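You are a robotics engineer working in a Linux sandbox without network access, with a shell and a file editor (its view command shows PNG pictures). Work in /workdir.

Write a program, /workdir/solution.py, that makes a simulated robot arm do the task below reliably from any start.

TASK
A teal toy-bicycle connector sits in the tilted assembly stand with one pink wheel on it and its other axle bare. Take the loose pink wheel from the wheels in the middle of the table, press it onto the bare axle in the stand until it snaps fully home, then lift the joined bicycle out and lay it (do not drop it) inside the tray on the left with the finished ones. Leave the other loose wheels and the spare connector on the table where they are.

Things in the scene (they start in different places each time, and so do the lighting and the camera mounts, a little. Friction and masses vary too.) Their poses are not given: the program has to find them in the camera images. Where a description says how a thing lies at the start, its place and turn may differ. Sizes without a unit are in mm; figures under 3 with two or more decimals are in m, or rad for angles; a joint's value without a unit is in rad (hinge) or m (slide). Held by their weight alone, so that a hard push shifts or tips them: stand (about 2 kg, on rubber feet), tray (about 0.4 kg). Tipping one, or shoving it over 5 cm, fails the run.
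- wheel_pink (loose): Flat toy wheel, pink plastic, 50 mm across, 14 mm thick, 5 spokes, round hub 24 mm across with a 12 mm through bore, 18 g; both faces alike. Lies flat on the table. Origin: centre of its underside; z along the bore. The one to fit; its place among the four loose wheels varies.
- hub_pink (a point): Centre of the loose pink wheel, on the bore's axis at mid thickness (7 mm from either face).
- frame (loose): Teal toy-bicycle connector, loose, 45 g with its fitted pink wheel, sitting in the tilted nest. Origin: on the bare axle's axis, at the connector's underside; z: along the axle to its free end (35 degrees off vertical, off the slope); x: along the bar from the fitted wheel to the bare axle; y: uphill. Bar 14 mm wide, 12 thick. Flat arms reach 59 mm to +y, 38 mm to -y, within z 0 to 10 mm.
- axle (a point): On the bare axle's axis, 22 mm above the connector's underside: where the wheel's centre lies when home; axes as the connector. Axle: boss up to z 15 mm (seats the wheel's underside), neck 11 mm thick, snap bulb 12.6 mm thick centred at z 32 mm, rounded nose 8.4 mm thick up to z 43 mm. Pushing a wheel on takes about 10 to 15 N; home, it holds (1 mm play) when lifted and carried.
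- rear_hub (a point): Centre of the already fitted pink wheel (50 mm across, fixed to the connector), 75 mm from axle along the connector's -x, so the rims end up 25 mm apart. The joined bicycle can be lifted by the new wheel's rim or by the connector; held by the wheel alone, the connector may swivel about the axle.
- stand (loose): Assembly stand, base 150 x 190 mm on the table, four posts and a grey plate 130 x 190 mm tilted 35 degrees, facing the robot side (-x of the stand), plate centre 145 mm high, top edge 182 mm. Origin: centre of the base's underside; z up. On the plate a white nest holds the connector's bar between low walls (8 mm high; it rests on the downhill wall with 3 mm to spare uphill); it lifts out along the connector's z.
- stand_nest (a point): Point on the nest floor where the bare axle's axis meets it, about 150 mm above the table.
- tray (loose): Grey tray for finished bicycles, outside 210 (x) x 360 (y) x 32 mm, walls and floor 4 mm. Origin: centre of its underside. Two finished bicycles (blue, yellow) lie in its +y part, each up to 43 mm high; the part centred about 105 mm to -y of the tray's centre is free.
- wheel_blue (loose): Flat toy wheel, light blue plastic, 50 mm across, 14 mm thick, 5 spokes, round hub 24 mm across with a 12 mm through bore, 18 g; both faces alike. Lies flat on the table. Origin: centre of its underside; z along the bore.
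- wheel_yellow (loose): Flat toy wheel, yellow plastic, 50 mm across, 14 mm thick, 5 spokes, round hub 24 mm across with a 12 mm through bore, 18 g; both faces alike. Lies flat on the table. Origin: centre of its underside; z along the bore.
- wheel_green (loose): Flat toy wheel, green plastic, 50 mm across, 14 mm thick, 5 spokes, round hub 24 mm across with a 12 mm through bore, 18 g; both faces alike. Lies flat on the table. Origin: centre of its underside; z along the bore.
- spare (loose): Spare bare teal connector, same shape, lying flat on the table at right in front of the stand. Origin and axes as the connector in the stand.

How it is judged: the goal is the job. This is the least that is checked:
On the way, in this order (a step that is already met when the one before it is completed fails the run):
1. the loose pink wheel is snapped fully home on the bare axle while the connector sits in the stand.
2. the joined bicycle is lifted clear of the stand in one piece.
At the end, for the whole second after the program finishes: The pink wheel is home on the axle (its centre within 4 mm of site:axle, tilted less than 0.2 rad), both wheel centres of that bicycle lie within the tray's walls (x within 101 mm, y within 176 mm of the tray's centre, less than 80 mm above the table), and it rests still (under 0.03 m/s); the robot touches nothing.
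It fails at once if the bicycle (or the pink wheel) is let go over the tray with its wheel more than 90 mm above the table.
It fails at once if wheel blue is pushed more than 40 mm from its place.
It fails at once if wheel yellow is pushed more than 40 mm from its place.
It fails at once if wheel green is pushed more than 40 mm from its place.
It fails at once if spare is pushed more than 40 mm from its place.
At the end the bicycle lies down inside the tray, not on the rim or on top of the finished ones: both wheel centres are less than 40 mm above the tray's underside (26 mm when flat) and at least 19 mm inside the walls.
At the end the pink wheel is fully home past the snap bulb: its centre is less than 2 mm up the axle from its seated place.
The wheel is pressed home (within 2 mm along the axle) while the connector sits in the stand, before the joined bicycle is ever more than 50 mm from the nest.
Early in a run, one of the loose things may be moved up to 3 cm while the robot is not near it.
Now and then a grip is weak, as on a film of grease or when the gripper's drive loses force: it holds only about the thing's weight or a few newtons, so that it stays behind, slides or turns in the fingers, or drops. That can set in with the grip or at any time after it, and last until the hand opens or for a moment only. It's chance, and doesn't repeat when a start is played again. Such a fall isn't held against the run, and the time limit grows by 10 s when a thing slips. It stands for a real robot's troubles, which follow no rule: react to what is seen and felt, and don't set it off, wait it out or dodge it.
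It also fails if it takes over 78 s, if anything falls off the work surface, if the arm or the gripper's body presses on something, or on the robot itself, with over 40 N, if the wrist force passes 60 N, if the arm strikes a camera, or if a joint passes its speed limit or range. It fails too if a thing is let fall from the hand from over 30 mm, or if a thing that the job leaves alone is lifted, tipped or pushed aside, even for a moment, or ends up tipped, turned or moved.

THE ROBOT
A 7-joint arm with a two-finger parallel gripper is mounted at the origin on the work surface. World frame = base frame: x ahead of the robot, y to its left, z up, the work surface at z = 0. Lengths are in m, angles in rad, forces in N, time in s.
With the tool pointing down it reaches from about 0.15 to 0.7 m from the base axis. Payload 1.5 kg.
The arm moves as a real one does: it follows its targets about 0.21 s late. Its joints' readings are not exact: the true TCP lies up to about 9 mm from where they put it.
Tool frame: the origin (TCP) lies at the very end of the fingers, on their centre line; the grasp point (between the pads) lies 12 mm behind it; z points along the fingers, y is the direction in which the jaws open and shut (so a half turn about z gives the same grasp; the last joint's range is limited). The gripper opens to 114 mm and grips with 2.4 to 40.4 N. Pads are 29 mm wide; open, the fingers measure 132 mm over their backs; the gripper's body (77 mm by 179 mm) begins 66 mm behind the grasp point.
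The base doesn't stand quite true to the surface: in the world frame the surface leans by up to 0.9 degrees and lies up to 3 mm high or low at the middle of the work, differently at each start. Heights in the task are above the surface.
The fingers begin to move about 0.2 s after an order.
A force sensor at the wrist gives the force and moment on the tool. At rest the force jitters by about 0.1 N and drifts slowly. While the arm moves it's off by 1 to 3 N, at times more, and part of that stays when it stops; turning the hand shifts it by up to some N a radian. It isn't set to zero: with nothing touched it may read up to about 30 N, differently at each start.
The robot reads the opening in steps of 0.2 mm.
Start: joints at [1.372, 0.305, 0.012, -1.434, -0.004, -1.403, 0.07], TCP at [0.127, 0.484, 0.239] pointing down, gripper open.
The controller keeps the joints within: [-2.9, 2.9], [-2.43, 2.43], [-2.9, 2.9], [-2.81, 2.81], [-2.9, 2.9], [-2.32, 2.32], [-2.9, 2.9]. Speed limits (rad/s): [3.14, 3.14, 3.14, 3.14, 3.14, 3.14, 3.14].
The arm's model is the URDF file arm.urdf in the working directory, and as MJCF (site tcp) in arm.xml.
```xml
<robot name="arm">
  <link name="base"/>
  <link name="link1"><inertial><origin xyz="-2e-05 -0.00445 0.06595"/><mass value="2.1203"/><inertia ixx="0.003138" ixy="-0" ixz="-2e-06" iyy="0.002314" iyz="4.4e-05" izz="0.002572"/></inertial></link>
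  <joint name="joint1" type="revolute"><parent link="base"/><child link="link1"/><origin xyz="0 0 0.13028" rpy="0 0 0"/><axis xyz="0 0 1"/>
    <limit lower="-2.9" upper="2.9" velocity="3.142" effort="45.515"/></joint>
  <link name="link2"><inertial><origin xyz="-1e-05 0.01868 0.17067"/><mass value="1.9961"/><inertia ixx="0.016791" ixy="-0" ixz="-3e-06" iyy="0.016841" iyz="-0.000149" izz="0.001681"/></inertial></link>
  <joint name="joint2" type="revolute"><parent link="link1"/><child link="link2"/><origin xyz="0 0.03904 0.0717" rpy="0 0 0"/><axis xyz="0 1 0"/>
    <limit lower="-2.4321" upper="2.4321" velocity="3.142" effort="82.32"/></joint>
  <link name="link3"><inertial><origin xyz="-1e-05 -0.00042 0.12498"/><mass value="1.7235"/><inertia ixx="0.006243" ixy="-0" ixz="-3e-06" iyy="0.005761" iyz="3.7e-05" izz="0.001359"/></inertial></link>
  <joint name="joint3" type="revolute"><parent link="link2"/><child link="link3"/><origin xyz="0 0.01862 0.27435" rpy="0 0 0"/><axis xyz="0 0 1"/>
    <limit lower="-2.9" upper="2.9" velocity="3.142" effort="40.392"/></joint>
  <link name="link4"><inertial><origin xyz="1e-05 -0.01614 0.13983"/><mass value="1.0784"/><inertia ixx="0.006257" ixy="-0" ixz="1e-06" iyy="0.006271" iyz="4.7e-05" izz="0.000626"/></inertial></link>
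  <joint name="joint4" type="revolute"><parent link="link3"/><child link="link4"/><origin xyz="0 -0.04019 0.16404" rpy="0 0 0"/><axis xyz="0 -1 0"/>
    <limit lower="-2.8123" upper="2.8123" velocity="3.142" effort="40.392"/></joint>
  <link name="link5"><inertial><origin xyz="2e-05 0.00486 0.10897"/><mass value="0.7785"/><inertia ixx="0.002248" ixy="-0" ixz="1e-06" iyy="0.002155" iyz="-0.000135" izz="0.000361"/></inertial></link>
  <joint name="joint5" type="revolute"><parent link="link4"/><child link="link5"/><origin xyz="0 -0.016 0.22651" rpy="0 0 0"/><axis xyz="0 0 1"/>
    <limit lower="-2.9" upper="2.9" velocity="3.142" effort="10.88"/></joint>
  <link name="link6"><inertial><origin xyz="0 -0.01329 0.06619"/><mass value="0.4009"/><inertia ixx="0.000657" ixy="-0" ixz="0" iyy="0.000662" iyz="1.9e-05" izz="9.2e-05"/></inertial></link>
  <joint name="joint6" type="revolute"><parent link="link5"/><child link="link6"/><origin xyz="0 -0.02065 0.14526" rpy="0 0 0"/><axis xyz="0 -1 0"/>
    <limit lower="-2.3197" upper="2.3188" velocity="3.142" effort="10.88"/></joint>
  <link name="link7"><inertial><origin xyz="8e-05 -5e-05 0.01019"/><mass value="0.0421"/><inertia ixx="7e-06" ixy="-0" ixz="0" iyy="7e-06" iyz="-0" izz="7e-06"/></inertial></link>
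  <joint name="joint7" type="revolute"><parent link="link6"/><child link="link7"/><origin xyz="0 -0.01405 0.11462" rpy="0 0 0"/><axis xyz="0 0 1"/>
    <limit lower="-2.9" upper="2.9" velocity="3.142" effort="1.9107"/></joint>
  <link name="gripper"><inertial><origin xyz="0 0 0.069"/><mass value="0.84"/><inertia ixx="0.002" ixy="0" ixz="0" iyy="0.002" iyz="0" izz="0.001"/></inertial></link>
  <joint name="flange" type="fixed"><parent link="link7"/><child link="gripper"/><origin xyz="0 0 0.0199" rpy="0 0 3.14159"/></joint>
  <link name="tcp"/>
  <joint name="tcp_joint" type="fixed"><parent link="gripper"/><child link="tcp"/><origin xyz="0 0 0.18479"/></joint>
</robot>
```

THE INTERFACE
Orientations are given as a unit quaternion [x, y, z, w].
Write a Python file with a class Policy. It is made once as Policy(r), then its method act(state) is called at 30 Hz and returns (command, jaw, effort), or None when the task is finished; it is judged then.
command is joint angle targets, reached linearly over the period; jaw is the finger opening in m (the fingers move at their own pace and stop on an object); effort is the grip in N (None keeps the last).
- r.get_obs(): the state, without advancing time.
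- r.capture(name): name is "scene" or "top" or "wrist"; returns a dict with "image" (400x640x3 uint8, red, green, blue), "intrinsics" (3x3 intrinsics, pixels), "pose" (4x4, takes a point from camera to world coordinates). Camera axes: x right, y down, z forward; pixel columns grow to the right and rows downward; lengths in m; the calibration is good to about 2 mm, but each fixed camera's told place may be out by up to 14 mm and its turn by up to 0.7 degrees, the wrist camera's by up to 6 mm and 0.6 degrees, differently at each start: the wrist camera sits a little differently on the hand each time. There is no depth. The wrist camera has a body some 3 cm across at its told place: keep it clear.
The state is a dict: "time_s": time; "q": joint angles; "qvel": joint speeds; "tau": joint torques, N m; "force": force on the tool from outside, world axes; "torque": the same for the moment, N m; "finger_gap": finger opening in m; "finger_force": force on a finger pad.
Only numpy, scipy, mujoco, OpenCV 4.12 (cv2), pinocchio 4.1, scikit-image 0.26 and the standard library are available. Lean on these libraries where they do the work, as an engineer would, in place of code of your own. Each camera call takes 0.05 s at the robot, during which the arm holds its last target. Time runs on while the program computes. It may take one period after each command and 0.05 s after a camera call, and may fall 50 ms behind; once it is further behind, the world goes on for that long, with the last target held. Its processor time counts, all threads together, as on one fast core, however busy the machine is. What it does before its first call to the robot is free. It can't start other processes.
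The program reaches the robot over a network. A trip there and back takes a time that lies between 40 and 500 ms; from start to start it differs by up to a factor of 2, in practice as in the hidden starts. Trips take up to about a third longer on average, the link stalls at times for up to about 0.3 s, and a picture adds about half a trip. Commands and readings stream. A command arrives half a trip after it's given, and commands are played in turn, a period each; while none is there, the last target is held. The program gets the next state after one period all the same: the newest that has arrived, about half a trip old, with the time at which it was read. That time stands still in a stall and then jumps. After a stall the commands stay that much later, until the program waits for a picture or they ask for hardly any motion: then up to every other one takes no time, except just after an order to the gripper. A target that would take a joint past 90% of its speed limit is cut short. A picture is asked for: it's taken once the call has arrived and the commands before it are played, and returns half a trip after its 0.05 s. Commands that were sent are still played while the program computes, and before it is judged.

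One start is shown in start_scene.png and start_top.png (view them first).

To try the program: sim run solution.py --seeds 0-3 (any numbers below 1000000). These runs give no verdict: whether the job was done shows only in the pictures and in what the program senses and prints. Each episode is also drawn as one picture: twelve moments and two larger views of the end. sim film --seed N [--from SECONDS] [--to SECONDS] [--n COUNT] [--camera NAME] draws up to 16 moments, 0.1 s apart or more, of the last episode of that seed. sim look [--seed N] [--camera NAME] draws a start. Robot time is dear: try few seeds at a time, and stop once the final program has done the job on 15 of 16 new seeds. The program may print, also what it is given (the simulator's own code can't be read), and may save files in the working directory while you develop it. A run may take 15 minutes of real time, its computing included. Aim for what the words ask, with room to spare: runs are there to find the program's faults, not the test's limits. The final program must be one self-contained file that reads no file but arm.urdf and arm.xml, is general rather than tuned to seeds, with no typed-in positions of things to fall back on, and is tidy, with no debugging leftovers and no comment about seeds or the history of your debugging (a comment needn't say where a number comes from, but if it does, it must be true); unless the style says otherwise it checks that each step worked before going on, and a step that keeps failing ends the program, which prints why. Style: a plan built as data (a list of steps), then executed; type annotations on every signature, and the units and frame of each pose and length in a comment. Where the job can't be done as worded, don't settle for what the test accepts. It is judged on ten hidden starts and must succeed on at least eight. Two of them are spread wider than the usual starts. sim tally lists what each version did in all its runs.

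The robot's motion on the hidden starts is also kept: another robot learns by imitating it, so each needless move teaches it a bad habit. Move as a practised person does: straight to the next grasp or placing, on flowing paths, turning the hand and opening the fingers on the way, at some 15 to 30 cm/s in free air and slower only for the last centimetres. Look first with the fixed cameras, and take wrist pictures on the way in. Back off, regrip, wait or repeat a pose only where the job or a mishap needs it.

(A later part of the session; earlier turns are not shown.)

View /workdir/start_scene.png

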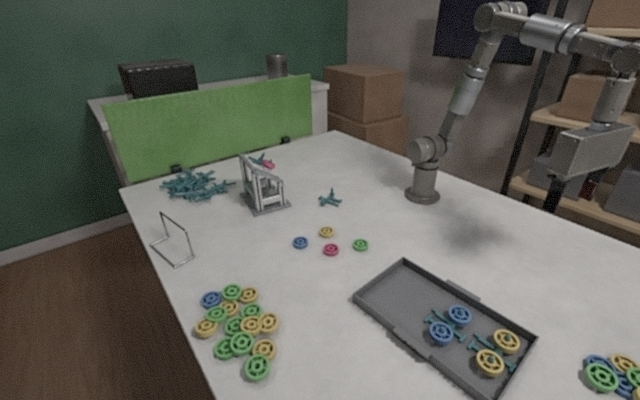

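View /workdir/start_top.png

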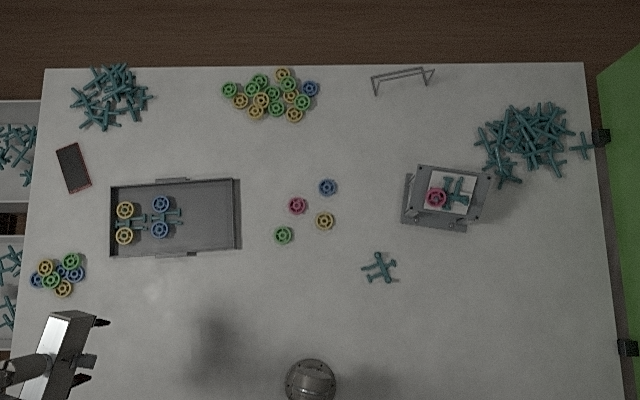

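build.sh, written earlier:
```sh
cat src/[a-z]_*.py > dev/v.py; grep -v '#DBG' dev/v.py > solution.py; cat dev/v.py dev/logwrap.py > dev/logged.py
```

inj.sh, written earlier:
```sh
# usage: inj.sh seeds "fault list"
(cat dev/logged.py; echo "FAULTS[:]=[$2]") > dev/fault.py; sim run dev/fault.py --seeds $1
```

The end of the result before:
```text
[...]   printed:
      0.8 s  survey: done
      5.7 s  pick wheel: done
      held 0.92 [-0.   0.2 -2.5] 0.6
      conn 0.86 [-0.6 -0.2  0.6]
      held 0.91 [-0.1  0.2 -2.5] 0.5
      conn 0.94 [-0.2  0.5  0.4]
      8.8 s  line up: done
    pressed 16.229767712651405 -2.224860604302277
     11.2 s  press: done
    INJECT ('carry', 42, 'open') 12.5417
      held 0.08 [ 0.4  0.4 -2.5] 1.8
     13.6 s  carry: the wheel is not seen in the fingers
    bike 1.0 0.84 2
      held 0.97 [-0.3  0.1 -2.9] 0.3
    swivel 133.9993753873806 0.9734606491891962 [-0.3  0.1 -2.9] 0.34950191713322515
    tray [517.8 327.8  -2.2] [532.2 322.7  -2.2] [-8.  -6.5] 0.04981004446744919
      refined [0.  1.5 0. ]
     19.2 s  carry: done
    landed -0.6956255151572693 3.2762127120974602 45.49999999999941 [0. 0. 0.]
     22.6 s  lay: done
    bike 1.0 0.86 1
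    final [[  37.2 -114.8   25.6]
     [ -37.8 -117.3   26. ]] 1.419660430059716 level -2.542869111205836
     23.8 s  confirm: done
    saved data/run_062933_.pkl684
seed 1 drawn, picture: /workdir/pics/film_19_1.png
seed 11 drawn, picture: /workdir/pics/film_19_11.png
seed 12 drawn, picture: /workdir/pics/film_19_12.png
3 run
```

```bash
cd /workdir; sh inj.sh 10,13 "('carry',27,'open')"; python - <<'E'
import sys;sys.path.insert(0,'dev')
from show import *
Ps=[]
for f in ['062933_.pkl684']:
    L,P,X=load('data/run_'+f);Ps+=P[-3:]
for k in ('-2','-1'): Ps+=load(k)[1][5:][:6]
sheet(Ps)
E
```

View /tmp/a.png

```text
seed 10: ran (26.22 s, 0.16 s of it while the program computed)
  peaks (forces smoothed over 0.04 s; joint_speed as a share of its limit): {'wrist_N': 20.8, 'joint_speed': 0.41}
  printed:
      0.6 s  survey: done
      5.1 s  pick wheel: done
      held 1.0 [-0.5 -0.1 -2.9] 0.9
      conn 0.95 [-0.5  0.2 -5.3]
      held 0.98 [-0.8 -0.2 -2.4] 1.0
      conn 0.97 [-0.   0.3  0.2]
      8.7 s  line up: done
    pressed 16.0039267275782 -2.4776003370400104
     11.3 s  press: done
    INJECT ('carry', 27, 'open') 12.175
     12.9 s  carry: the bicycle slipped out of the fingers
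    bike 1.0 0.96 1
      held 0.98 [-0.2 -0.2 -3. ] 0.8
    swivel 89.99977209336696 0.5518523768374795 [-0.2 -0.2 -3. ] 0.787273821728396
    tray [560.4 446.3  -1.5] [561.  437.3  -1.5] [4.  5.5] 0.0848887711763382
      refined [1.3 5.5 0. ]
     20.6 s  carry: done
    landed -0.8486596128055822 3.6181174148266653 1.1000000000006696 [-0.   0.1 -0. ]
     23.8 s  lay: done
    bike 0.96 0.9 2
    final [[  37.  -114.1   25.6]
     [ -38.  -114.    27.9]] 1.7827472897044376 level -1.935298290187847
     24.8 s  confirm: done
    saved data/run_063108_.pkl39
seed 13: ran (29.83 s, 0.21 s of it while the program computed)
  peaks (forces smoothed over 0.04 s; joint_speed as a share of its limit): {'wrist_N': 25.83, 'joint_speed': 0.6}
  printed:
      0.7 s  survey: done
      5.5 s  pick wheel: done
      6.4 s  line up: the wheel slipped out of the fingers
      9.3 s  pick wheel: done
      held 0.98 [-1.  -0.2  2.9] 0.2
      conn 0.96 [-0.4  1.1 -5. ]
      held 0.95 [-1.2 -0.2  3.3] 0.8
      conn 0.94 [ 0.1 -0.2 -0.6]
     12.6 s  line up: done
    pressed 16.715190020301083 -2.9675166357281193
     15.3 s  press: done
    INJECT ('carry', 27, 'open') 16.1
     17.1 s  carry: the bicycle slipped out of the fingers
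    bike 0.99 0.92 1
      held 0.91 [-1.9 -0.2 -1.8] 1.6
    swivel -171.99636361854752 0.9387526841540086 [-1.9 -0.2 -1.8] 1.6012987741404594
    tray [344.5 358.4  -3.6] [339.7 376.8  -3.6] [-4.   0.5] 0.060848671942949295
      refined [10.6  9.7  0. ]
     23.5 s  carry: done
    landed 2.527363174196686 4.355494278504512 -80.70000000002236 [0.2 0.  2.8]
     27.2 s  lay: done
    bike 1.0 0.95 1
    final [[-35.7 -92.1  31.2]
     [ 39.3 -94.2  31.4]] 0.6557395160201951 level 1.63422024649571
     28.4 s  confirm: done
    saved data/run_063140_.pkl224
seed 10 drawn, picture: /workdir/pics/film_21_10.png
seed 13 drawn, picture: /workdir/pics/film_21_13.png
2 run
```

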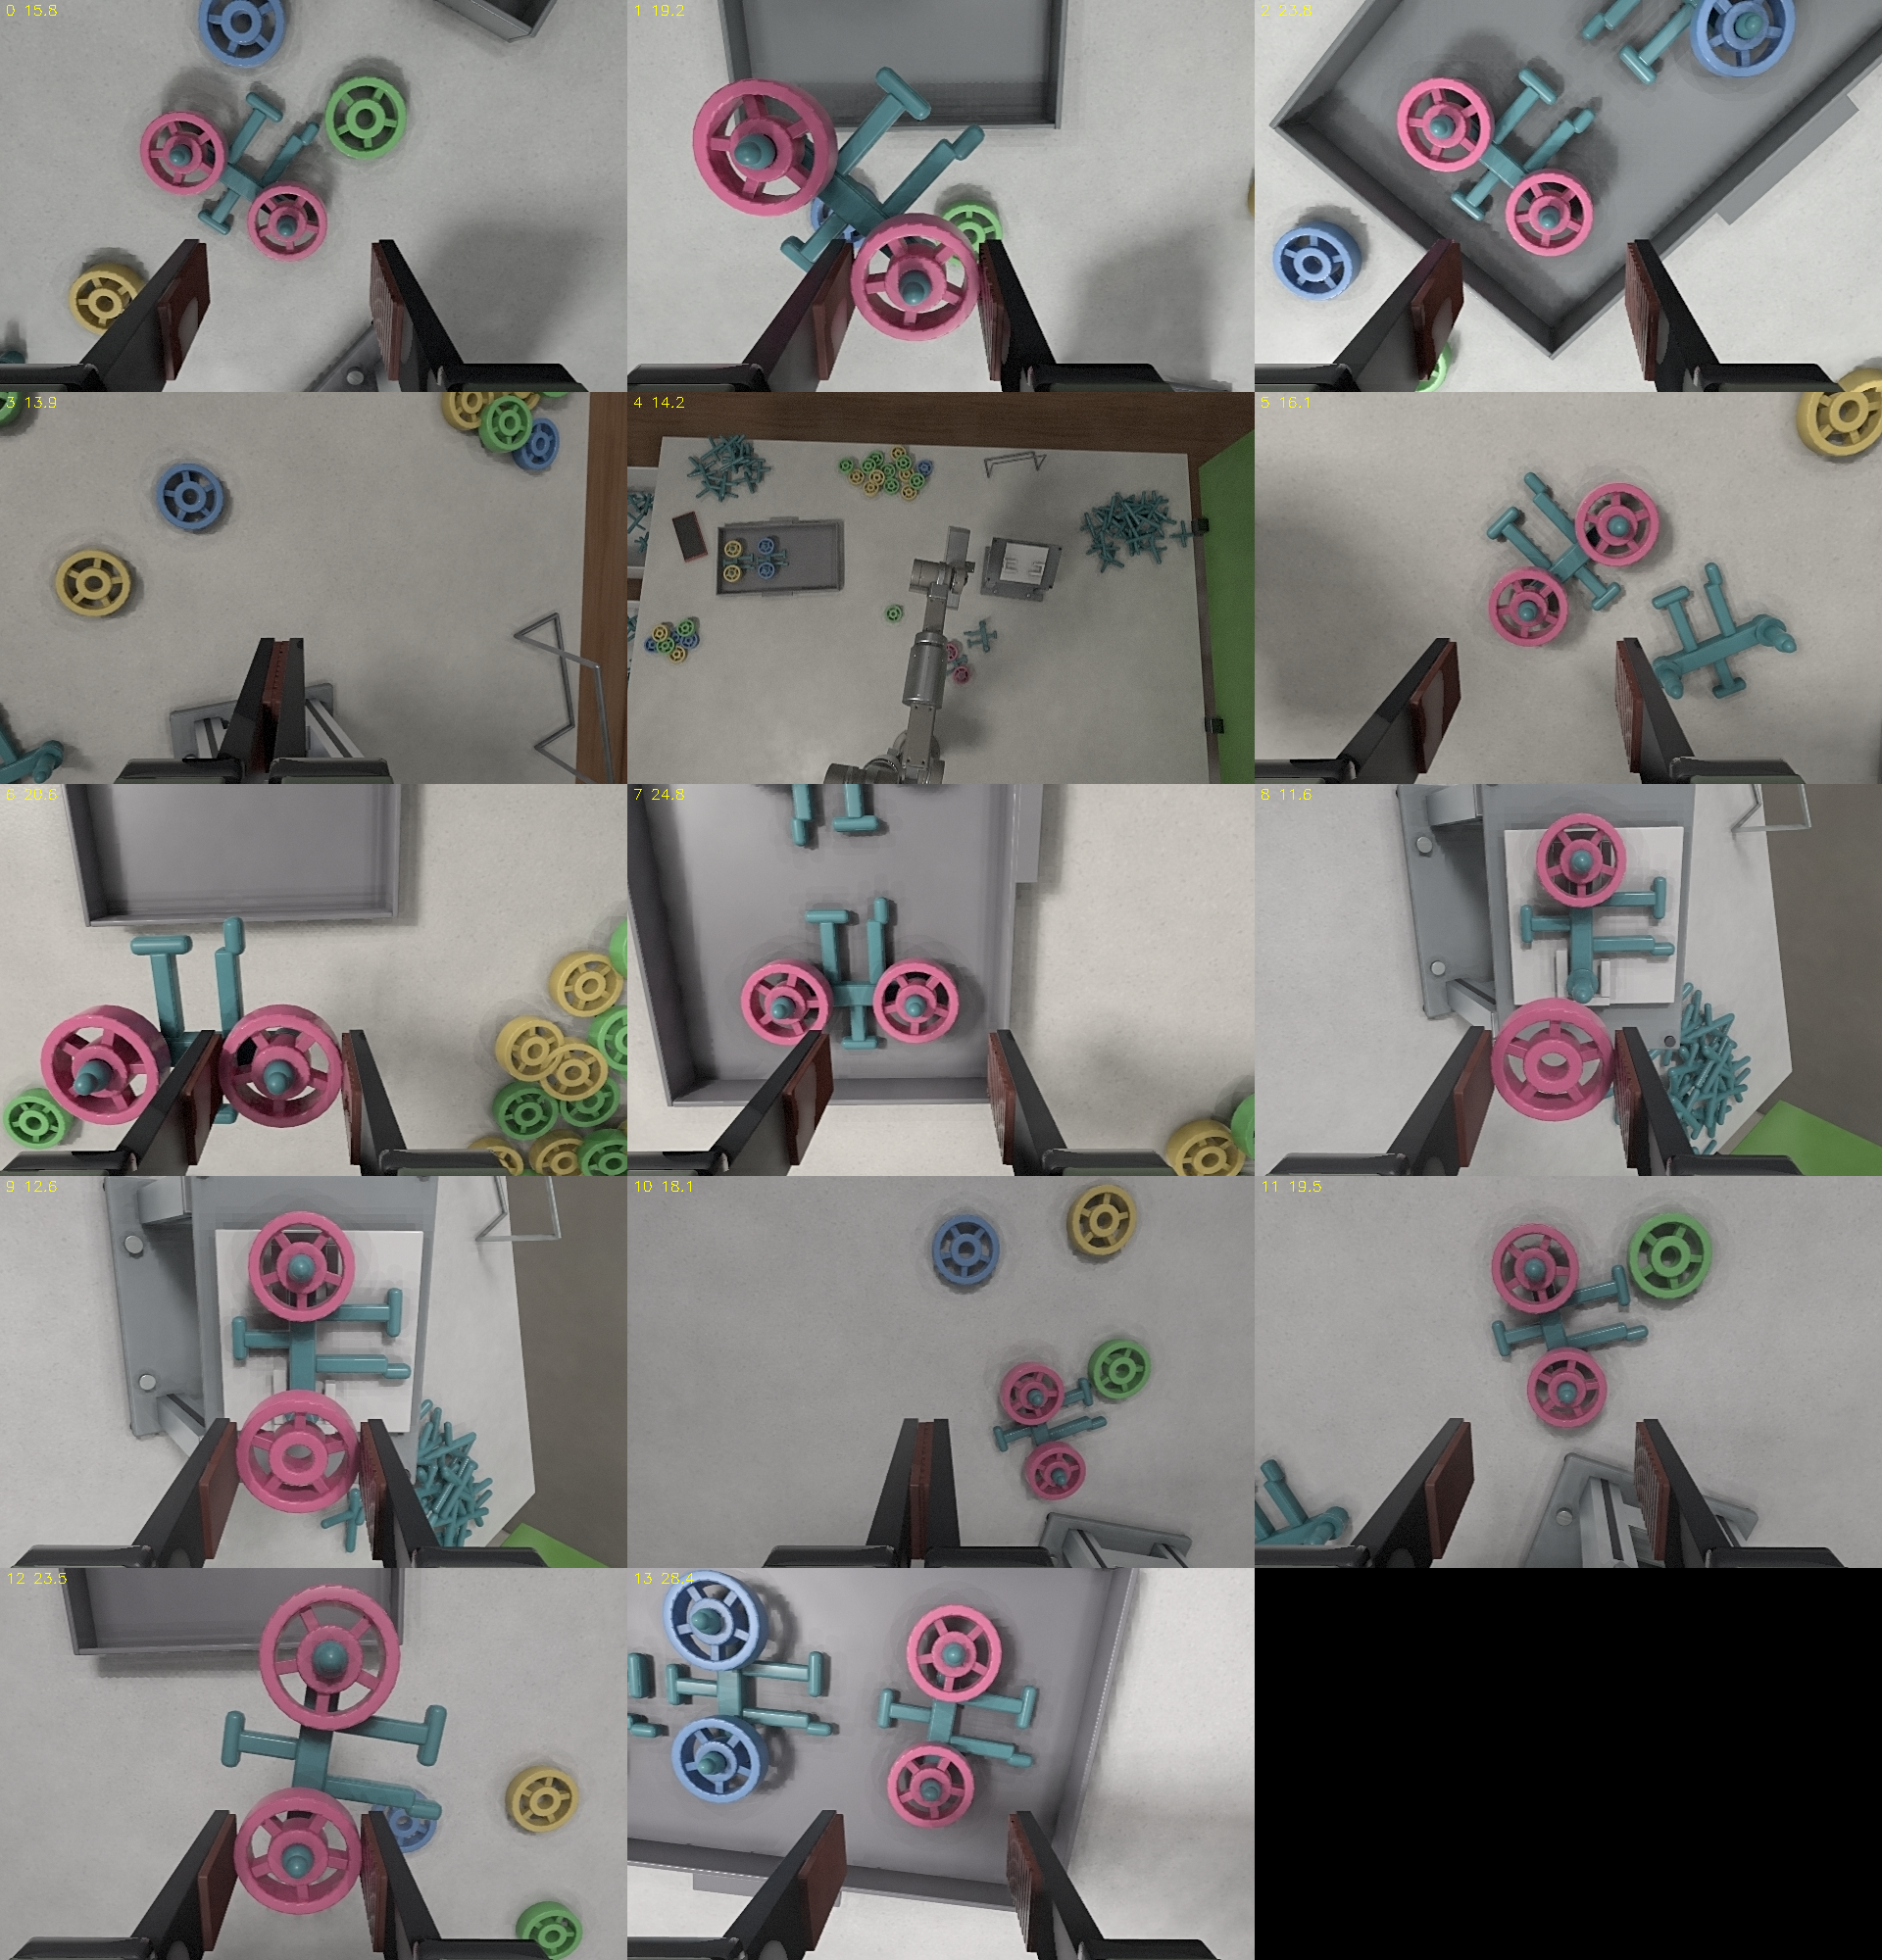

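```bash
cd /workdir; python - <<'E'
import sys;sys.path.insert(0,'dev')
from show import *
L,P,X=load('data/run_063140_.pkl224');print(X['wheel'][:3,3]*1e3,[round(p['st']['time_s'],2) for p in P])
for s,q,j,e in L[::2]:
    if 4.7<s['time_s']<10.4: print('%.2f'%s['time_s'],fk(q)[:3,3]*1e3,fk(s['q'])[:3,3]*1e3,s['force'],'%.1f %.1f'%(s['finger_gap']*1e3,s['finger_force']),j)
E
```

```text
[ 504.4 -118.    18.4] [0.24, 0.7, 3.83, 6.76, 7.78, 11.57, 12.59, 18.06, 19.52, 23.52, 28.43]
4.71 [484.4 -42.8   0. ] [486.8 -41.1  47.6] [-4.1 32.8  9.7] 66.1 0.0 0.066
4.78 [484.4 -42.8  -0.9] [485.3 -43.7  35.2] [-4.1 32.6  9.4] 66.1 0.0 0.066
4.85 [484.4 -42.8  -1. ] [484.6 -44.   25.6] [-3.7 33.3  8.7] 66.1 0.0 0.0
4.90 [484.4 -42.8  -1. ] [484.3 -44.2  19.7] [-3.  32.7  8.4] 66.1 0.0 0.0
4.94 [484.4 -42.8  -1. ] [484.3 -44.3  15.5] [-3.6 32.7  8.7] 66.1 0.0 0.0
5.04 [484.4 -42.8  -1. ] [484.3 -43.9   7.6] [-3.9 32.8  9.1] 66.1 0.0 0.0
5.09 [484.4 -42.8  -1. ] [484.2 -43.5   4.7] [-2.9 32.4  9. ] 66.1 0.0 0.0
5.18 [484.4 -42.8  -1. ] [484.3 -43.    1.5] [-3.1 33.4  9.5] 66.1 0.0 0.0
5.22 [484.4 -42.8  -1. ] [484.3 -42.8   0.7] [-3.2 33.1  9. ] 66.1 0.0 0.0
5.31 [484.4 -42.8  -1. ] [484.5 -42.4  -0.1] [-3.  33.3  9.3] 63.5 0.0 0.0
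5.38 [484.4 -42.8  -1. ] [484.5 -42.   -0.4] [-3.2 33.   9.4] 57.3 0.0 0.0
5.45 [484.4 -42.8  -0.6] [484.6 -41.4  -0.6] [-3.6 33.2  9.5] 49.8 32.2 0.0
5.52 [484.4 -42.8   1.8] [484.7 -41.   -0.6] [-3.4 33.4 10.5] 49.8 32.0 0.0
5.58 [484.4 -42.8   7.1] [484.8 -41.4  -0.6] [-3.4 33.3 10.4] 49.8 32.0 0.0
5.63 [484.4 -42.8  16.5] [484.8 -41.6  -0.6] [-3.4 33.4 10.1] 49.6 32.1 0.0
5.72 [484.4 -42.8  30. ] [484.7 -42.1  -0.6] [-3.3 33.  10.4] 49.9 2.5 0.0
5.78 [484.4 -42.8  47. ] [484.7 -42.4  -0.6] [-2.8 33.5 10.6] 50.1 0.8 0.0
5.85 [484.4 -42.8  65.5] [484.6 -42.7  -0.7] [-3.2 33.5 11.4] 50.1 1.0 0.0
5.91 [484.4 -42.8  84.1] [484.1 -42.9  -0.7] [-3.5 33.4 10.7] 50.1 0.6 0.0
5.98 [484.3 -43.  101.5] [482.8 -42.9   1.3] [-3.  33.8  9. ] 50.1 0.0 0.0
6.04 [483.9 -46.8 116.6] [481.  -42.9   6.6] [-2.7 33.   8.6] 49.9 0.1 0.0
6.11 [482.8 -55.  131.2] [479.5 -42.7  16.7] [-3.2 33.7  8.4] 48.4 0.0 0.0
6.18 [481.6 -64.8 142.8] [480.7 -42.8  31.7] [-2.1 33.8  8.9] 33.2 0.0 0.0
6.25 [480.6 -72.5 150. ] [482.4 -43.5  47.5] [-2.5 32.9  9.3] 18.1 0.0 0.0
6.31 [480.  -76.8 153.5] [483.7 -44.3  62.3] [-2.8 33.6  9.1] 6.2 0.0 0.0
6.38 [479.9 -77.4 153.9] [483.4 -45.6  81.5] [-2.4 32.6  9.2] 1.2 0.0 0.066
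6.78 [480.  -76.2 152.1] [480.3 -74.1 149.1] [-3.2 32.8  8.9] 0.4 0.0 0.066
6.78 [480.  -73.1 147.2] [480.3 -74.1 149.1] [-3.2 32.8  8.9] 0.4 0.0 0.066
6.97 [480.1 -67.8 139. ] [479.7 -77.1 152.7] [-4.  33.2  8.6] 0.4 0.0 0.066
7.04 [480.3 -60.5 127.7] [479.8 -76.8 153.1] [-3.5 32.7  8.5] 0.4 0.0 0.066
7.10 [480.5 -53.  116.1] [479.9 -76.5 153.4] [-3.6 33.3  8.3] 0.4 0.0 0.066
7.16 [480.6 -47.3 107.2] [480.  -76.1 153.5] [-3.7 33.5  8.7] 0.4 0.0 0.066
7.22 [480.6 -43.7 101.7] [479.9 -76.2 153.3] [-3.8 33.2  8.7] 0.4 0.0 0.066
7.28 [480.7 -42.3  99.4] [479.8 -76.4 153.1] [-4.  33.2  8.9] 2.4 0.0 0.066
7.37 [480.7 -42.   99. ] [478.5 -74.6 147.6] [-4.6 32.7  9.9] 10.9 0.0 0.066
7.81 [480.7 -42.   98. ] [479.7 -43.5 101.8] [-3.1 33.6  9.2] 60.5 0.0 0.066
7.90 [480.7 -42.   94.2] [480.2 -42.6 100.3] [-3.1 33.1  9.2] 65.3 0.0 0.066
7.98 [480.6 -41.8  86.5] [480.4 -42.4  99.8] [-3.4 33.   9.2] 65.9 0.0 0.066
8.05 [480.6 -41.7  74.8] [480.6 -42.3  99.5] [-3.5 32.9  9.6] 65.9 0.0 0.066
8.11 [480.6 -41.5  59.2] [480.6 -42.3  99.4] [-3.4 33.1  9.2] 66.1 0.0 0.066
8.18 [480.5 -41.4  42.3] [480.6 -42.2  99.1] [-3.5 33.1  9.3] 66.1 0.0 0.066
8.25 [480.5 -41.4  28.1] [481.4 -42.1  98.3] [-3.8 32.9  9.2] 66.1 0.0 0.066
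8.32 [480.5 -41.4  18. ] [483.8 -42.1  95.9] [-2.9 33.3 10.4] 66.1 0.0 0.066
8.37 [480.5 -41.4  11.6] [484.9 -42.   91.6] [-3.6 33.6  9.7] 66.1 0.0 0.066
8.44 [480.5 -41.4   7.3] [484.6 -41.9  81.2] [-2.2 33.7 10.3] 66.1 0.0 0.066
8.52 [480.5 -41.4   3.4] [482.9 -41.8  67. ] [-3.7 33.6  9.4] 66.1 0.0 0.066
8.58 [480.5 -41.4   0.4] [482.7 -41.7  52.8] [-3.  33.1  8.6] 66.1 0.0 0.066
8.65 [480.5 -41.4  -0.6] [482.4 -41.5  39.6] [-2.5 33.3  9.5] 66.1 0.0 0.066
8.69 [480.5 -41.4  -0.6] [482.1 -41.5  32.3] [-3.2 33.3  8.8] 66.1 0.0 0.0
8.78 [480.5 -41.4  -0.6] [481.8 -41.5  21.1] [-3.5 33.6  9.2] 66.1 0.0 0.0
8.85 [480.5 -41.4  -0.6] [481.7 -41.5  13.9] [-3.1 33.1  9.3] 66.1 0.0 0.0
8.91 [480.5 -41.4  -0.6] [481.5 -41.5   9.4] [-4.  33.3  9.5] 66.1 0.0 0.0
8.97 [480.5 -41.4  -0.6] [481.2 -41.4   5.4] [-3.9 33.   8.8] 66.1 0.0 0.0
9.06 [480.5 -41.4  -0.6] [480.9 -41.3   2.3] [-3.1 33.2  9.3] 66.1 0.0 0.0
9.12 [480.5 -41.4  -0.6] [480.9 -41.2   1.2] [-3.4 32.8  9.5] 66.1 0.0 0.0
9.18 [480.5 -41.4  -0.6] [480.8 -41.2   0.5] [-3.5 33.2  9.3] 62.9 0.0 0.0
9.25 [480.5 -41.4  -0.6] [480.8 -41.3   0.1] [-3.4 33.1  9.2] 55.5 0.0 0.0
9.31 [480.5 -41.4  -0.1] [480.8 -41.3  -0.1] [-3.5 32.9 10.3] 49.8 32.2 0.0
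9.38 [480.5 -41.4   2.2] [480.8 -41.3  -0.1] [-3.2 33.1 10. ] 49.6 32.0 0.0
9.45 [480.5 -41.4   7.6] [480.8 -41.3  -0.1] [-3.8 33.3 10.5] 49.6 32.0 0.0
9.49 [480.5 -41.4  17. ] [480.8 -41.3  -0.1] [-3.5 33.3 10.8] 49.6 32.0 0.0
9.56 [480.5 -41.4  30.4] [480.8 -41.3  -0.1] [-3.6 33.2 11.6] 49.6 32.0 0.0
9.65 [480.5 -41.4  47.4] [480.8 -41.3  -0.1] [-3.4 33.3 11.6] 49.6 32.0 0.0
9.71 [480.5 -41.4  65.4] [480.8 -41.3  -0.1] [-3.5 33.3 12. ] 49.6 32.0 0.0
9.78 [480.5 -41.7  80.9] [480.8 -41.3  -0.1] [-2.9 33.  11. ] 49.6 32.0 0.0
9.85 [480.  -46.   94.1] [478.7 -41.3   1.7] [-3.2 33.3  8.4] 49.6 32.0 0.0
9.92 [479.  -55.  107.5] [474.8 -41.2   7.9] [-4.6 33.2  8.5] 49.6 32.0 0.0
9.97 [477.6 -67.8 120.6] [476.1 -41.4  16.9] [-2.9 33.   8.5] 49.6 32.0 0.0
10.04 [476.  -82.1 132.4] [478.2 -41.5  30.1] [-3.7 33.3  8.9] 49.6 32.0 0.0
10.12 [474.3 -97.3 143.2] [479.4 -42.   47.1] [-3.1 33.1  9.6] 49.6 32.0 0.0
10.14 [ 472.5 -112.9  153.2] [479.5 -42.2  52.9] [-2.4 32.2  8.9] 49.6 32.0 0.0
10.23 [ 470.7 -128.9  162.6] [479.8 -43.4  73.2] [-2.4 34.7  8.7] 49.6 32.0 0.0
10.31 [ 468.9 -145.2  171.6] [478.8 -48.6  89.4] [-4.3 33.2  9.3] 49.6 32.0 0.0
10.37 [ 467.  -161.7  180.1] [479.2 -55.8 102.3] [-2.7 32.7 10.1] 49.6 32.0 0.0
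```

```bash
cd /workdir; PYTHONPATH=dev python - <<'E'
from ed import *
sub(J,"contrast < 0.04","contrast < 0.025")
sub(J,'''                    yield from self.release()
                    self.held = NOMINAL_HOLD
                    yield from arm.follow(Route.through(arm.target, [], self.tool_on_axle(z)), speed=0.08)
                    yield from self.grip()
''','''                    yield from self.regrip_on_axle(z)
''')
sub(J,"    # -- steps\n",'''    def regrip_on_axle(self, z: float) -> Motion:
        """Take a fresh grip on the wheel, which is threaded on the axle at connector z (m)."""
        yield from self.release()
        self.held = NOMINAL_HOLD
        yield from self.arm.follow(Route.through(self.arm.target, [], self.tool_on_axle(z)), speed=0.08)
        yield from self.grip()

    # -- steps
''')
sub(J,"            raise Mishap(problem)\n","""            raise Mishap(problem)
        if distance(self.held, NOMINAL_HOLD) > 6 * MM:  # it slid on the way: too poor a hold to lift by
            yield from self.regrip_on_axle(SEAT_Z)
""")
E
sh build.sh; python - <<'E'
import sys;sys.path.insert(0,'dev')
from show import *
L,P,X=load('data/run_063140_.pkl224');print([(round(s['time_s'],2),round(s['finger_force'],1)) for s,*_ in L if 9.4<s['time_s']<15 and s['finger_force']<25])
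E
sh inj.sh 9,14 "('carry',1,'weak'),('carry',45,'open')"
```

```text
[(10.68, 13.5), (10.7, 7.6), (10.73, 2.5), (10.78, 1.5), (10.81, 1.4)]
seed 9: ran (29.89 s, 0.17 s of it while the program computed)
  peaks (forces smoothed over 0.04 s; joint_speed as a share of its limit): {'wrist_N': 30.55, 'joint_speed': 0.52}
  printed:
      0.7 s  survey: done
      5.5 s  pick wheel: done
      held 0.97 [-0.2 -0.1 -3.8] 0.7
      conn 0.94 [ 0.1  0.2 -3.3]
      held 0.97 [-0.3 -0.2 -3.6] 0.8
      conn 0.95 [-0.5 -0.3  0.5]
      8.6 s  line up: done
    pressed 16.499735985799667 -2.4100066365153676
     10.9 s  press: done
    INJECT ('carry', 1, 'weak') 10.95
    INJECT ('carry', 45, 'open') 12.4167
      held 0.0 [-0.3 -0.2 -3.6] 0.8
     13.4 s  carry: the wheel is not seen in the fingers
    bike 0.96 0.89 2
      held 0.96 [-0.8 -0.1 -2.2] 1.3
    swivel -89.99966621697286 0.4824121625799882 [-0.8 -0.1 -2.2] 1.3432210200589572
    tray [393.7 270.5  -5. ] [366.7 255.5  -5. ] [0.  1.5] 0.09950278699398041
      refined [ 2.7 14.5  0. ]
     24.0 s  carry: done
    landed 0.4002417555481752 5.607179148842866 0.6999999999915089 [0.  0.2 0.2]
     27.3 s  lay: done
    bike 0.83 0.93 1
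    final [[-35.9 -91.4  28.6]
     [ 39.1 -92.6  27.9]] 0.6560872896738286 level -2.3554065078057094
     28.5 s  confirm: done
    saved data/run_063334_.pkl336
seed 14: ran (26.8 s, 0.34 s of it while the program computed)
  peaks (forces smoothed over 0.04 s; joint_speed as a share of its limit): {'wrist_N': 18.31, 'joint_speed': 0.62}
  printed:
      0.6 s  survey: done
      5.2 s  pick wheel: done
      held 0.97 [-0.3  0.2 -3.7] 0.2
      conn 0.8 [ 0.1 -2.3  0.7]
      held 0.96 [-0.5  0.1 -3.4] 0.1
      conn 0.88 [0.1 0.5 0.4]
      8.4 s  line up: done
    pressed 16.87347534274432 -2.4332610654613576
     10.7 s  press: done
    INJECT ('carry', 1, 'weak') 10.7417
    INJECT ('carry', 45, 'open') 12.2083
     12.9 s  carry: the bicycle slipped out of the fingers
    bike 0.85 0.67 1
    bike 0.31 0.3 158
    bike 0.34 0.29 150
      held 0.91 [-1.   0.2 -3.3] 0.8
    swivel -153.99799671182828 0.8639520767487978 [-1.   0.2 -3.3] 0.8199555030575304
    tray [381.7 290.7  -3.2] [363.2 298.4  -3.2] [4. 4.] 0.08968993276357651
      refined [ 1.2 -4.   0. ]
     20.8 s  carry: done
    landed -2.700612160451178 3.7870369375835913 -64.40000000001068 [0.1 0.  1.4]
     24.4 s  lay: done
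    bike 1.0 0.88 1
    final [[-36.8 -92.3  24.9]
     [ 38.2 -93.2  26.4]] 1.2164538700996155 level -4.325977503083612
     25.4 s  confirm: done
    saved data/run_063326_.pkl319
seed 9 drawn, picture: /workdir/pics/film_23_9.png
seed 14 drawn, picture: /workdir/pics/film_23_14.png
2 run
```

```bash
cd /workdir; python - <<'E'
import sys;sys.path.insert(0,'dev')
from show import *
L,P,X=load('data/run_063334_.pkl336');sheet(P[5:]+load('data/run_063326_.pkl319')[1][-3:-1]);f0=L[0][0]['force']
for s,q,j,e in L[::8]:
    if 13<s['time_s']: T=fk(q);print('%.2f'%s['time_s'],T[:3,3]*1e3,round(np.degrees(heading(T[:3,0]))),q.round(1),s['force']-f0,'%.1f'%(s['finger_gap']*1e3),j)
E
```

View /tmp/a.png

```text
13.51 [431.2  55.5 155. ] 90 [ 0.   0.2  0.2 -1.8 -0.  -1.1 -1.3] [-0.1  0.5 -0.4] 46.6 0.0
13.82 [431.2  55.5 155. ] 90 [ 0.   0.2  0.2 -1.8 -0.  -1.1 -1.3] [-0.2  0.5 -0.2] 12.1 0.0
14.43 [425.8  51.  151. ] 94 [ 0.   0.2  0.2 -1.8 -0.  -1.1 -1.4] [ 0.1  0.3 -0.2] 0.4 0.066
14.70 [405.8  34.4 136.2] 116 [ 0.   0.2  0.2 -1.9 -0.  -1.1 -1.8] [0.3 0.5 0.3] 0.4 0.066
14.97 [386.3  18.3 121.8] 139 [-0.   0.1  0.2 -2.  -0.  -1.  -2.3] [ 0.9  1.7 -0.4] 24.7 0.066
15.22 [374.5   8.5 113. ] 146 [-0.   0.1  0.1 -2.  -0.  -1.  -2.4] [-1.1  1.8 -0.4] 53.9 0.066
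15.88 [380.3   3.7 108.6] 128 [ 0.   0.1  0.1 -2.  -0.  -1.  -2.1] [-0.5  2.3 -0.1] 66.1 0.066
16.12 [386.   -0.9 104.3] 105 [ 0.   0.2  0.  -2.  -0.  -1.  -1.7] [-0.7  3.2 -0.3] 66.1 0.066
16.42 [390.7  -4.8 100.6] 82 [ 0.1  0.2 -0.  -2.   0.  -1.  -1.4] [-0.5  3.1  0.4] 66.1 0.066
16.66 [394.9  -8.3  97.3] 59 [ 0.1  0.2 -0.1 -2.   0.  -0.9 -1. ] [0.2 0.9 0.4] 66.1 0.066
16.95 [398.9 -11.5  94. ] 36 [ 0.1  0.2 -0.1 -2.   0.  -0.9 -0.6] [-1.1  0.3 -1. ] 66.1 0.066
17.19 [402.7 -14.7  90.8] 14 [ 0.2  0.3 -0.2 -2.   0.  -0.9 -0.2] [-1.1 -0.3  0.5] 66.1 0.066
17.48 [406.5 -17.8  87.5] -9 [ 0.2  0.3 -0.2 -1.9  0.  -0.9  0.2] [-1.9 -1.4  0.2] 66.1 0.066
17.73 [410.3 -20.9  84.1] -32 [ 0.2  0.3 -0.2 -1.9  0.1 -0.9  0.5] [-1.9 -2.   0.3] 66.1 0.066
18.01 [414.3 -24.2  80.5] -55 [ 0.3  0.3 -0.3 -1.9  0.1 -0.9  0.9] [-3.1 -2.5 -0.3] 66.1 0.066
18.27 [418.4 -27.6  76.5] -78 [ 0.3  0.4 -0.3 -1.9  0.1 -0.9  1.3] [-3.8 -1.7  0.3] 66.1 0.066
18.55 [422.9 -31.3  71.7] -101 [ 0.3  0.4 -0.4 -1.9  0.2 -0.9  1.6] [-4.9 -0.4 -0.1] 66.1 0.066
18.82 [428.2 -35.7  65. ] -124 [ 0.3  0.4 -0.4 -1.8  0.2 -0.9  2. ] [-5.5  0.   0.2] 66.1 0.066
19.07 [431.9 -39.2  39.3] -131 [ 0.3  0.5 -0.4 -1.9  0.2 -0.9  2.1] [-4.5  0.6  0.1] 66.1 0.066
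19.35 [431.2 -39.3  17.8] -131 [ 0.2  0.5 -0.3 -1.9  0.2 -0.8  2.1] [-4.5  2.6  0.8] 66.1 0.066
19.61 [431.1 -39.3  14.8] -131 [ 0.2  0.5 -0.3 -1.9  0.2 -0.8  2.1] [-5.2  1.6 -0.4] 66.1 0.0
19.88 [431.1 -39.3  14.8] -131 [ 0.2  0.5 -0.3 -1.9  0.2 -0.8  2.1] [-4.4  1.9 -0.2] 66.1 0.0
20.15 [431.1 -39.3  14.8] -131 [ 0.2  0.5 -0.3 -1.9  0.2 -0.8  2.1] [-4.   2.2 -0.3] 50.9 0.0
20.38 [431.7 -39.3  32.5] -131 [ 0.2  0.5 -0.3 -1.9  0.2 -0.9  2.1] [-4.3  2.2  1.5] 49.9 0.0
20.68 [432.5 -39.2  61.9] -121 [ 0.2  0.4 -0.2 -1.9  0.1 -0.9  2. ] [-4.1  2.5 -0.7] 49.9 0.0
20.86 [433.  -39.2  77.1] -98 [ 0.1  0.4 -0.1 -1.9  0.  -1.   1.7] [-4.2  2.7 -1.1] 49.9 0.0
21.21 [433.2 -36.9  89. ] -76 [ 0.   0.3 -0.1 -1.9 -0.  -1.   1.3] [-4.3  1.5 -1.9] 49.9 0.0
21.48 [433.3 -31.7  98.6] -53 [ 0.   0.3  0.  -1.9 -0.  -1.   1. ] [-6.   0.9 -1.2] 49.9 0.0
21.74 [433.2 -25.1 106.6] -30 [-0.   0.3  0.1 -1.9 -0.  -1.   0.6] [-4.9 -0.4 -1.1] 49.9 0.0
22.01 [433.1 -17.6 113.7] -7 [-0.1  0.2  0.1 -1.9 -0.  -1.   0.2] [-4.5 -0.7  0.7] 49.9 0.0
22.27 [433.   -9.4 120.2] 16 [-0.1  0.2  0.2 -1.9 -0.1 -1.  -0.2] [-4.5 -1.3 -1. ] 49.9 0.0
22.55 [432.8  -0.2 126.5] 39 [-0.1  0.2  0.2 -1.9 -0.1 -1.1 -0.6] [-2.2 -1.5 -0.7] 49.9 0.0
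22.80 [432.5  10.6 133.1] 62 [-0.1  0.2  0.2 -1.9 -0.1 -1.1 -0.9] [-2.8 -2.  -1. ] 49.9 0.0
23.08 [432.1  25.1 140.9] 85 [-0.1  0.2  0.3 -1.9 -0.1 -1.1 -1.3] [-1.1 -2.  -0. ] 49.9 0.0
23.33 [431.3  52.9 153.9] 90 [-0.   0.2  0.3 -1.8 -0.1 -1.1 -1.3] [-0.6 -1.2 -1.4] 49.9 0.0
24.06 [428.3  59.1 153.7] 90 [ 0.   0.2  0.2 -1.8 -0.  -1.1 -1.3] [ 0.5  0.5 -0.9] 49.9 0.0
24.33 [396.5  98.4 138.9] 90 [ 0.1  0.2  0.2 -1.9 -0.  -1.1 -1.2] [-0.1 -0.4 -0.9] 49.9 0.0
24.59 [352.5 152.6 113.5] 91 [ 0.3  0.1  0.3 -2.  -0.  -1.  -1. ] [ 0.3  0.6 -1.4] 49.9 0.0
24.86 [332.8 176.8  83.3] 91 [ 0.3  0.2  0.3 -2.1 -0.1 -0.9 -0.9] [ 0.8  0.7 -1.3] 49.9 0.0
25.12 [332.8 176.8  33.8] 91 [ 0.4  0.2  0.2 -2.1 -0.1 -0.8 -0.9] [-0.   1.6 -0.1] 49.9 0.0
25.38 [332.8 176.8  26.2] 91 [ 0.4  0.3  0.2 -2.1 -0.1 -0.7 -0.9] [-0.4  1.  -0.2] 49.9 0.0
25.67 [332.8 176.8  23.5] 91 [ 0.4  0.3  0.2 -2.1 -0.1 -0.7 -0.9] [ 0.1  0.9 -1.1] 49.9 0.0
25.93 [332.8 176.8  20.8] 91 [ 0.4  0.3  0.2 -2.1 -0.1 -0.7 -0.9] [ 0.   0.6 -0.9] 49.9 0.0
26.07 [332.8 176.8  18.2] 91 [ 0.5  0.3  0.1 -2.1 -0.1 -0.7 -0.9] [-0.2  0.4 -0.6] 49.9 0.0
26.48 [332.8 176.8  15.5] 91 [ 0.5  0.3  0.1 -2.1 -0.1 -0.7 -1. ] [ 0.   0.7 -0.1] 49.9 0.0
26.74 [332.9 176.8  16. ] 91 [ 0.5  0.3  0.1 -2.1 -0.  -0.7 -1. ] [-1.8  0.4 11. ] 49.9 0.066
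27.00 [332.9 176.8  19.2] 91 [ 0.5  0.3  0.1 -2.1 -0.  -0.7 -1. ] [-5.3 -0.3 26.5] 49.9 0.066
27.27 [332.9 176.8  19.5] 91 [ 0.5  0.3  0.1 -2.1 -0.  -0.7 -1. ] [ 1.2  1.3 -0.2] 54.5 0.066
27.52 [332.9 176.8  46.7] 91 [ 0.5  0.2  0.1 -2.1 -0.  -0.8 -1. ] [0.1 0.2 0. ] 65.9 0.066
27.77 [332.9 176.8 107.1] 91 [ 0.5  0.1  0.1 -2.  -0.  -1.  -1. ] [ 0.3  0.6 -0.6] 66.1 0.066
```

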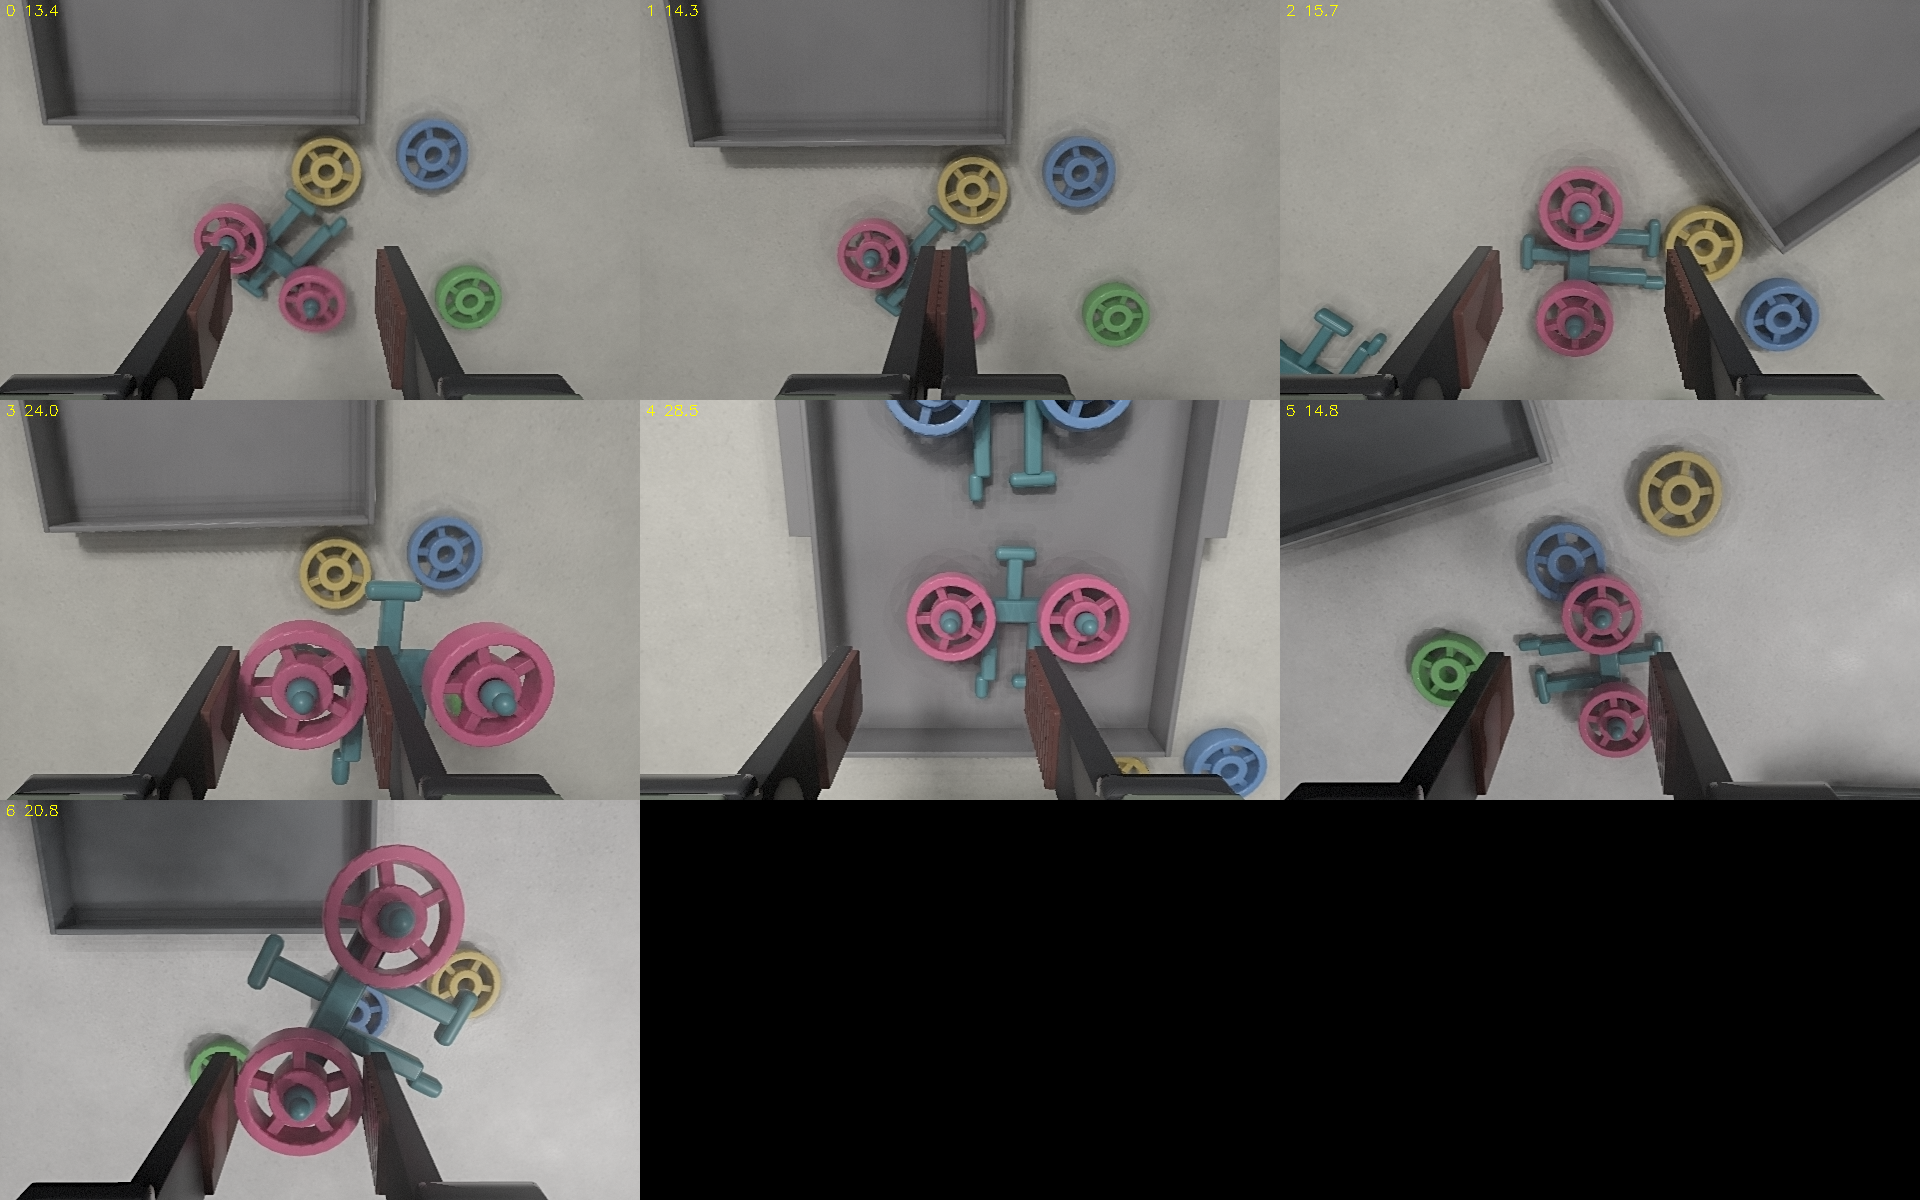

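```bash
cd /workdir; PYTHONPATH=dev python - <<'E'
from ed import *
sub(J,"np.sign(found[:3, 1] @ arm.target[:3, 0])","np.sign(found[:3, 1] @ self.tray[:3, 1])")
sub(J,"self.clutter = find_clutter(picture, self.wheel)\n                    return","self.clutter = np.zeros((0, 3)) if joined else find_clutter(picture, self.wheel)\n                    return")
sub(J,"LIGHT_GRIP = 4.0                     # N: holds the bicycle but lets it turn","LIGHT_GRIP = 5.0                     # N: holds the bicycle, but yields when it meets the floor")
between(J,'''        rest = arm.state["force"][2]
        feel =''','        print("landed"','''        airborne = load()

        def landed() -> bool:
            nonlocal airborne
            if arm.tool[2, 3] > near[2] + MM:
                airborne = load()
            return load() > min(airborne + TOUCH_FORCE, 9.0) or self.lost_grip()

        arm.effort = LIGHT_GRIP
        yield from arm.follow(Route.through(arm.target, [], shift(z=-14 * MM) @ goal), TOUCH_SPEED, until=landed)
''')
E
sh build.sh; (cat dev/logged.py; cat <<'E'
_done=[]
def _flip(job):
    a=job.arm
    if not _done:
        _done.append(1)
        mid=pose_of((.56,-.1,.28),a.target[:3,:3])
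        yield from a.follow(job.route_away(mid,.025,(.2,.8)))
        yield from a.follow(Route.through(a.target,[],pose_of((.64,-.05,.27))@turn('ZYX',np.pi/2,0,-1.95)@FLIP),speed=.1)
        yield from a.wait(lambda:False,1.)
        a.jaw=.07
        yield from a.wait(lambda:False,1.)
        yield from a.follow(Route.through(a.target,[],hand_down((.56,-.05,.25),np.pi/2)),speed=.1)
        raise Mishap('forced drop')
    yield from Job.carry(job)
PLAN[4]=replace(PLAN[4],run=_flip)
E
) > dev/flip.py; sim run dev/flip.py --seeds 10; python - <<'E'
import sys;sys.path.insert(0,'dev')
from show import *
sheet(load('-1')[1][5:])
E
```

View /tmp/a.png

```text
seed 10: ran (22.49 s, 0.16 s of it while the program computed)
  peaks (forces smoothed over 0.04 s; joint_speed as a share of its limit): {'wrist_N': 20.31, 'joint_speed': 0.48}
  printed:
      0.6 s  survey: done
      5.0 s  pick wheel: done
      held 1.0 [-0.5 -0.2 -2.9] 0.9
      conn 0.95 [-0.6  0.1 -5.1]
      held 0.97 [-0.8 -0.3 -2.4] 1.2
      conn 0.97 [-0.   0.2  0. ]
      8.7 s  line up: done
    pressed 16.19147288226672 -2.564559163357745
     11.3 s  press: done
     13.4 s  carry: the place is out of the arm's reach
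      held 0.8 [-0.8 -0.3 -2.3] 1.3
    swivel 86.001487313131 0.7325409839027807 [-0.8 -0.3 -2.3] 1.3243677844086994
      held 0.98 [-0.6 -0.3 -2.7] 1.5
    swivel 73.99799280567223 0.44672736368681254 [-0.6 -0.3 -2.7] 1.491896362782543
    tray [560.4 446.3  -1.6] [561.  437.3  -1.6] [4.  5.5] 0.097324438393116
      refined [1.3 5.5 0. ]
     17.0 s  carry: done
    landed -0.9195959636624229 3.679870667729837 -14.89999999999167 [ 0.1  0.1 -2.4]
     20.0 s  lay: done
    bike 0.85 0.83 2
    final [[  37.3 -114.1   25.6]
     [ -37.7 -115.2   28. ]] 1.8572605952129746 level -1.965369920710891
     21.1 s  confirm: done
    saved data/run_063523_.pkl39
seed 10 drawn, picture: /workdir/pics/film_24_10.png
1 run
```

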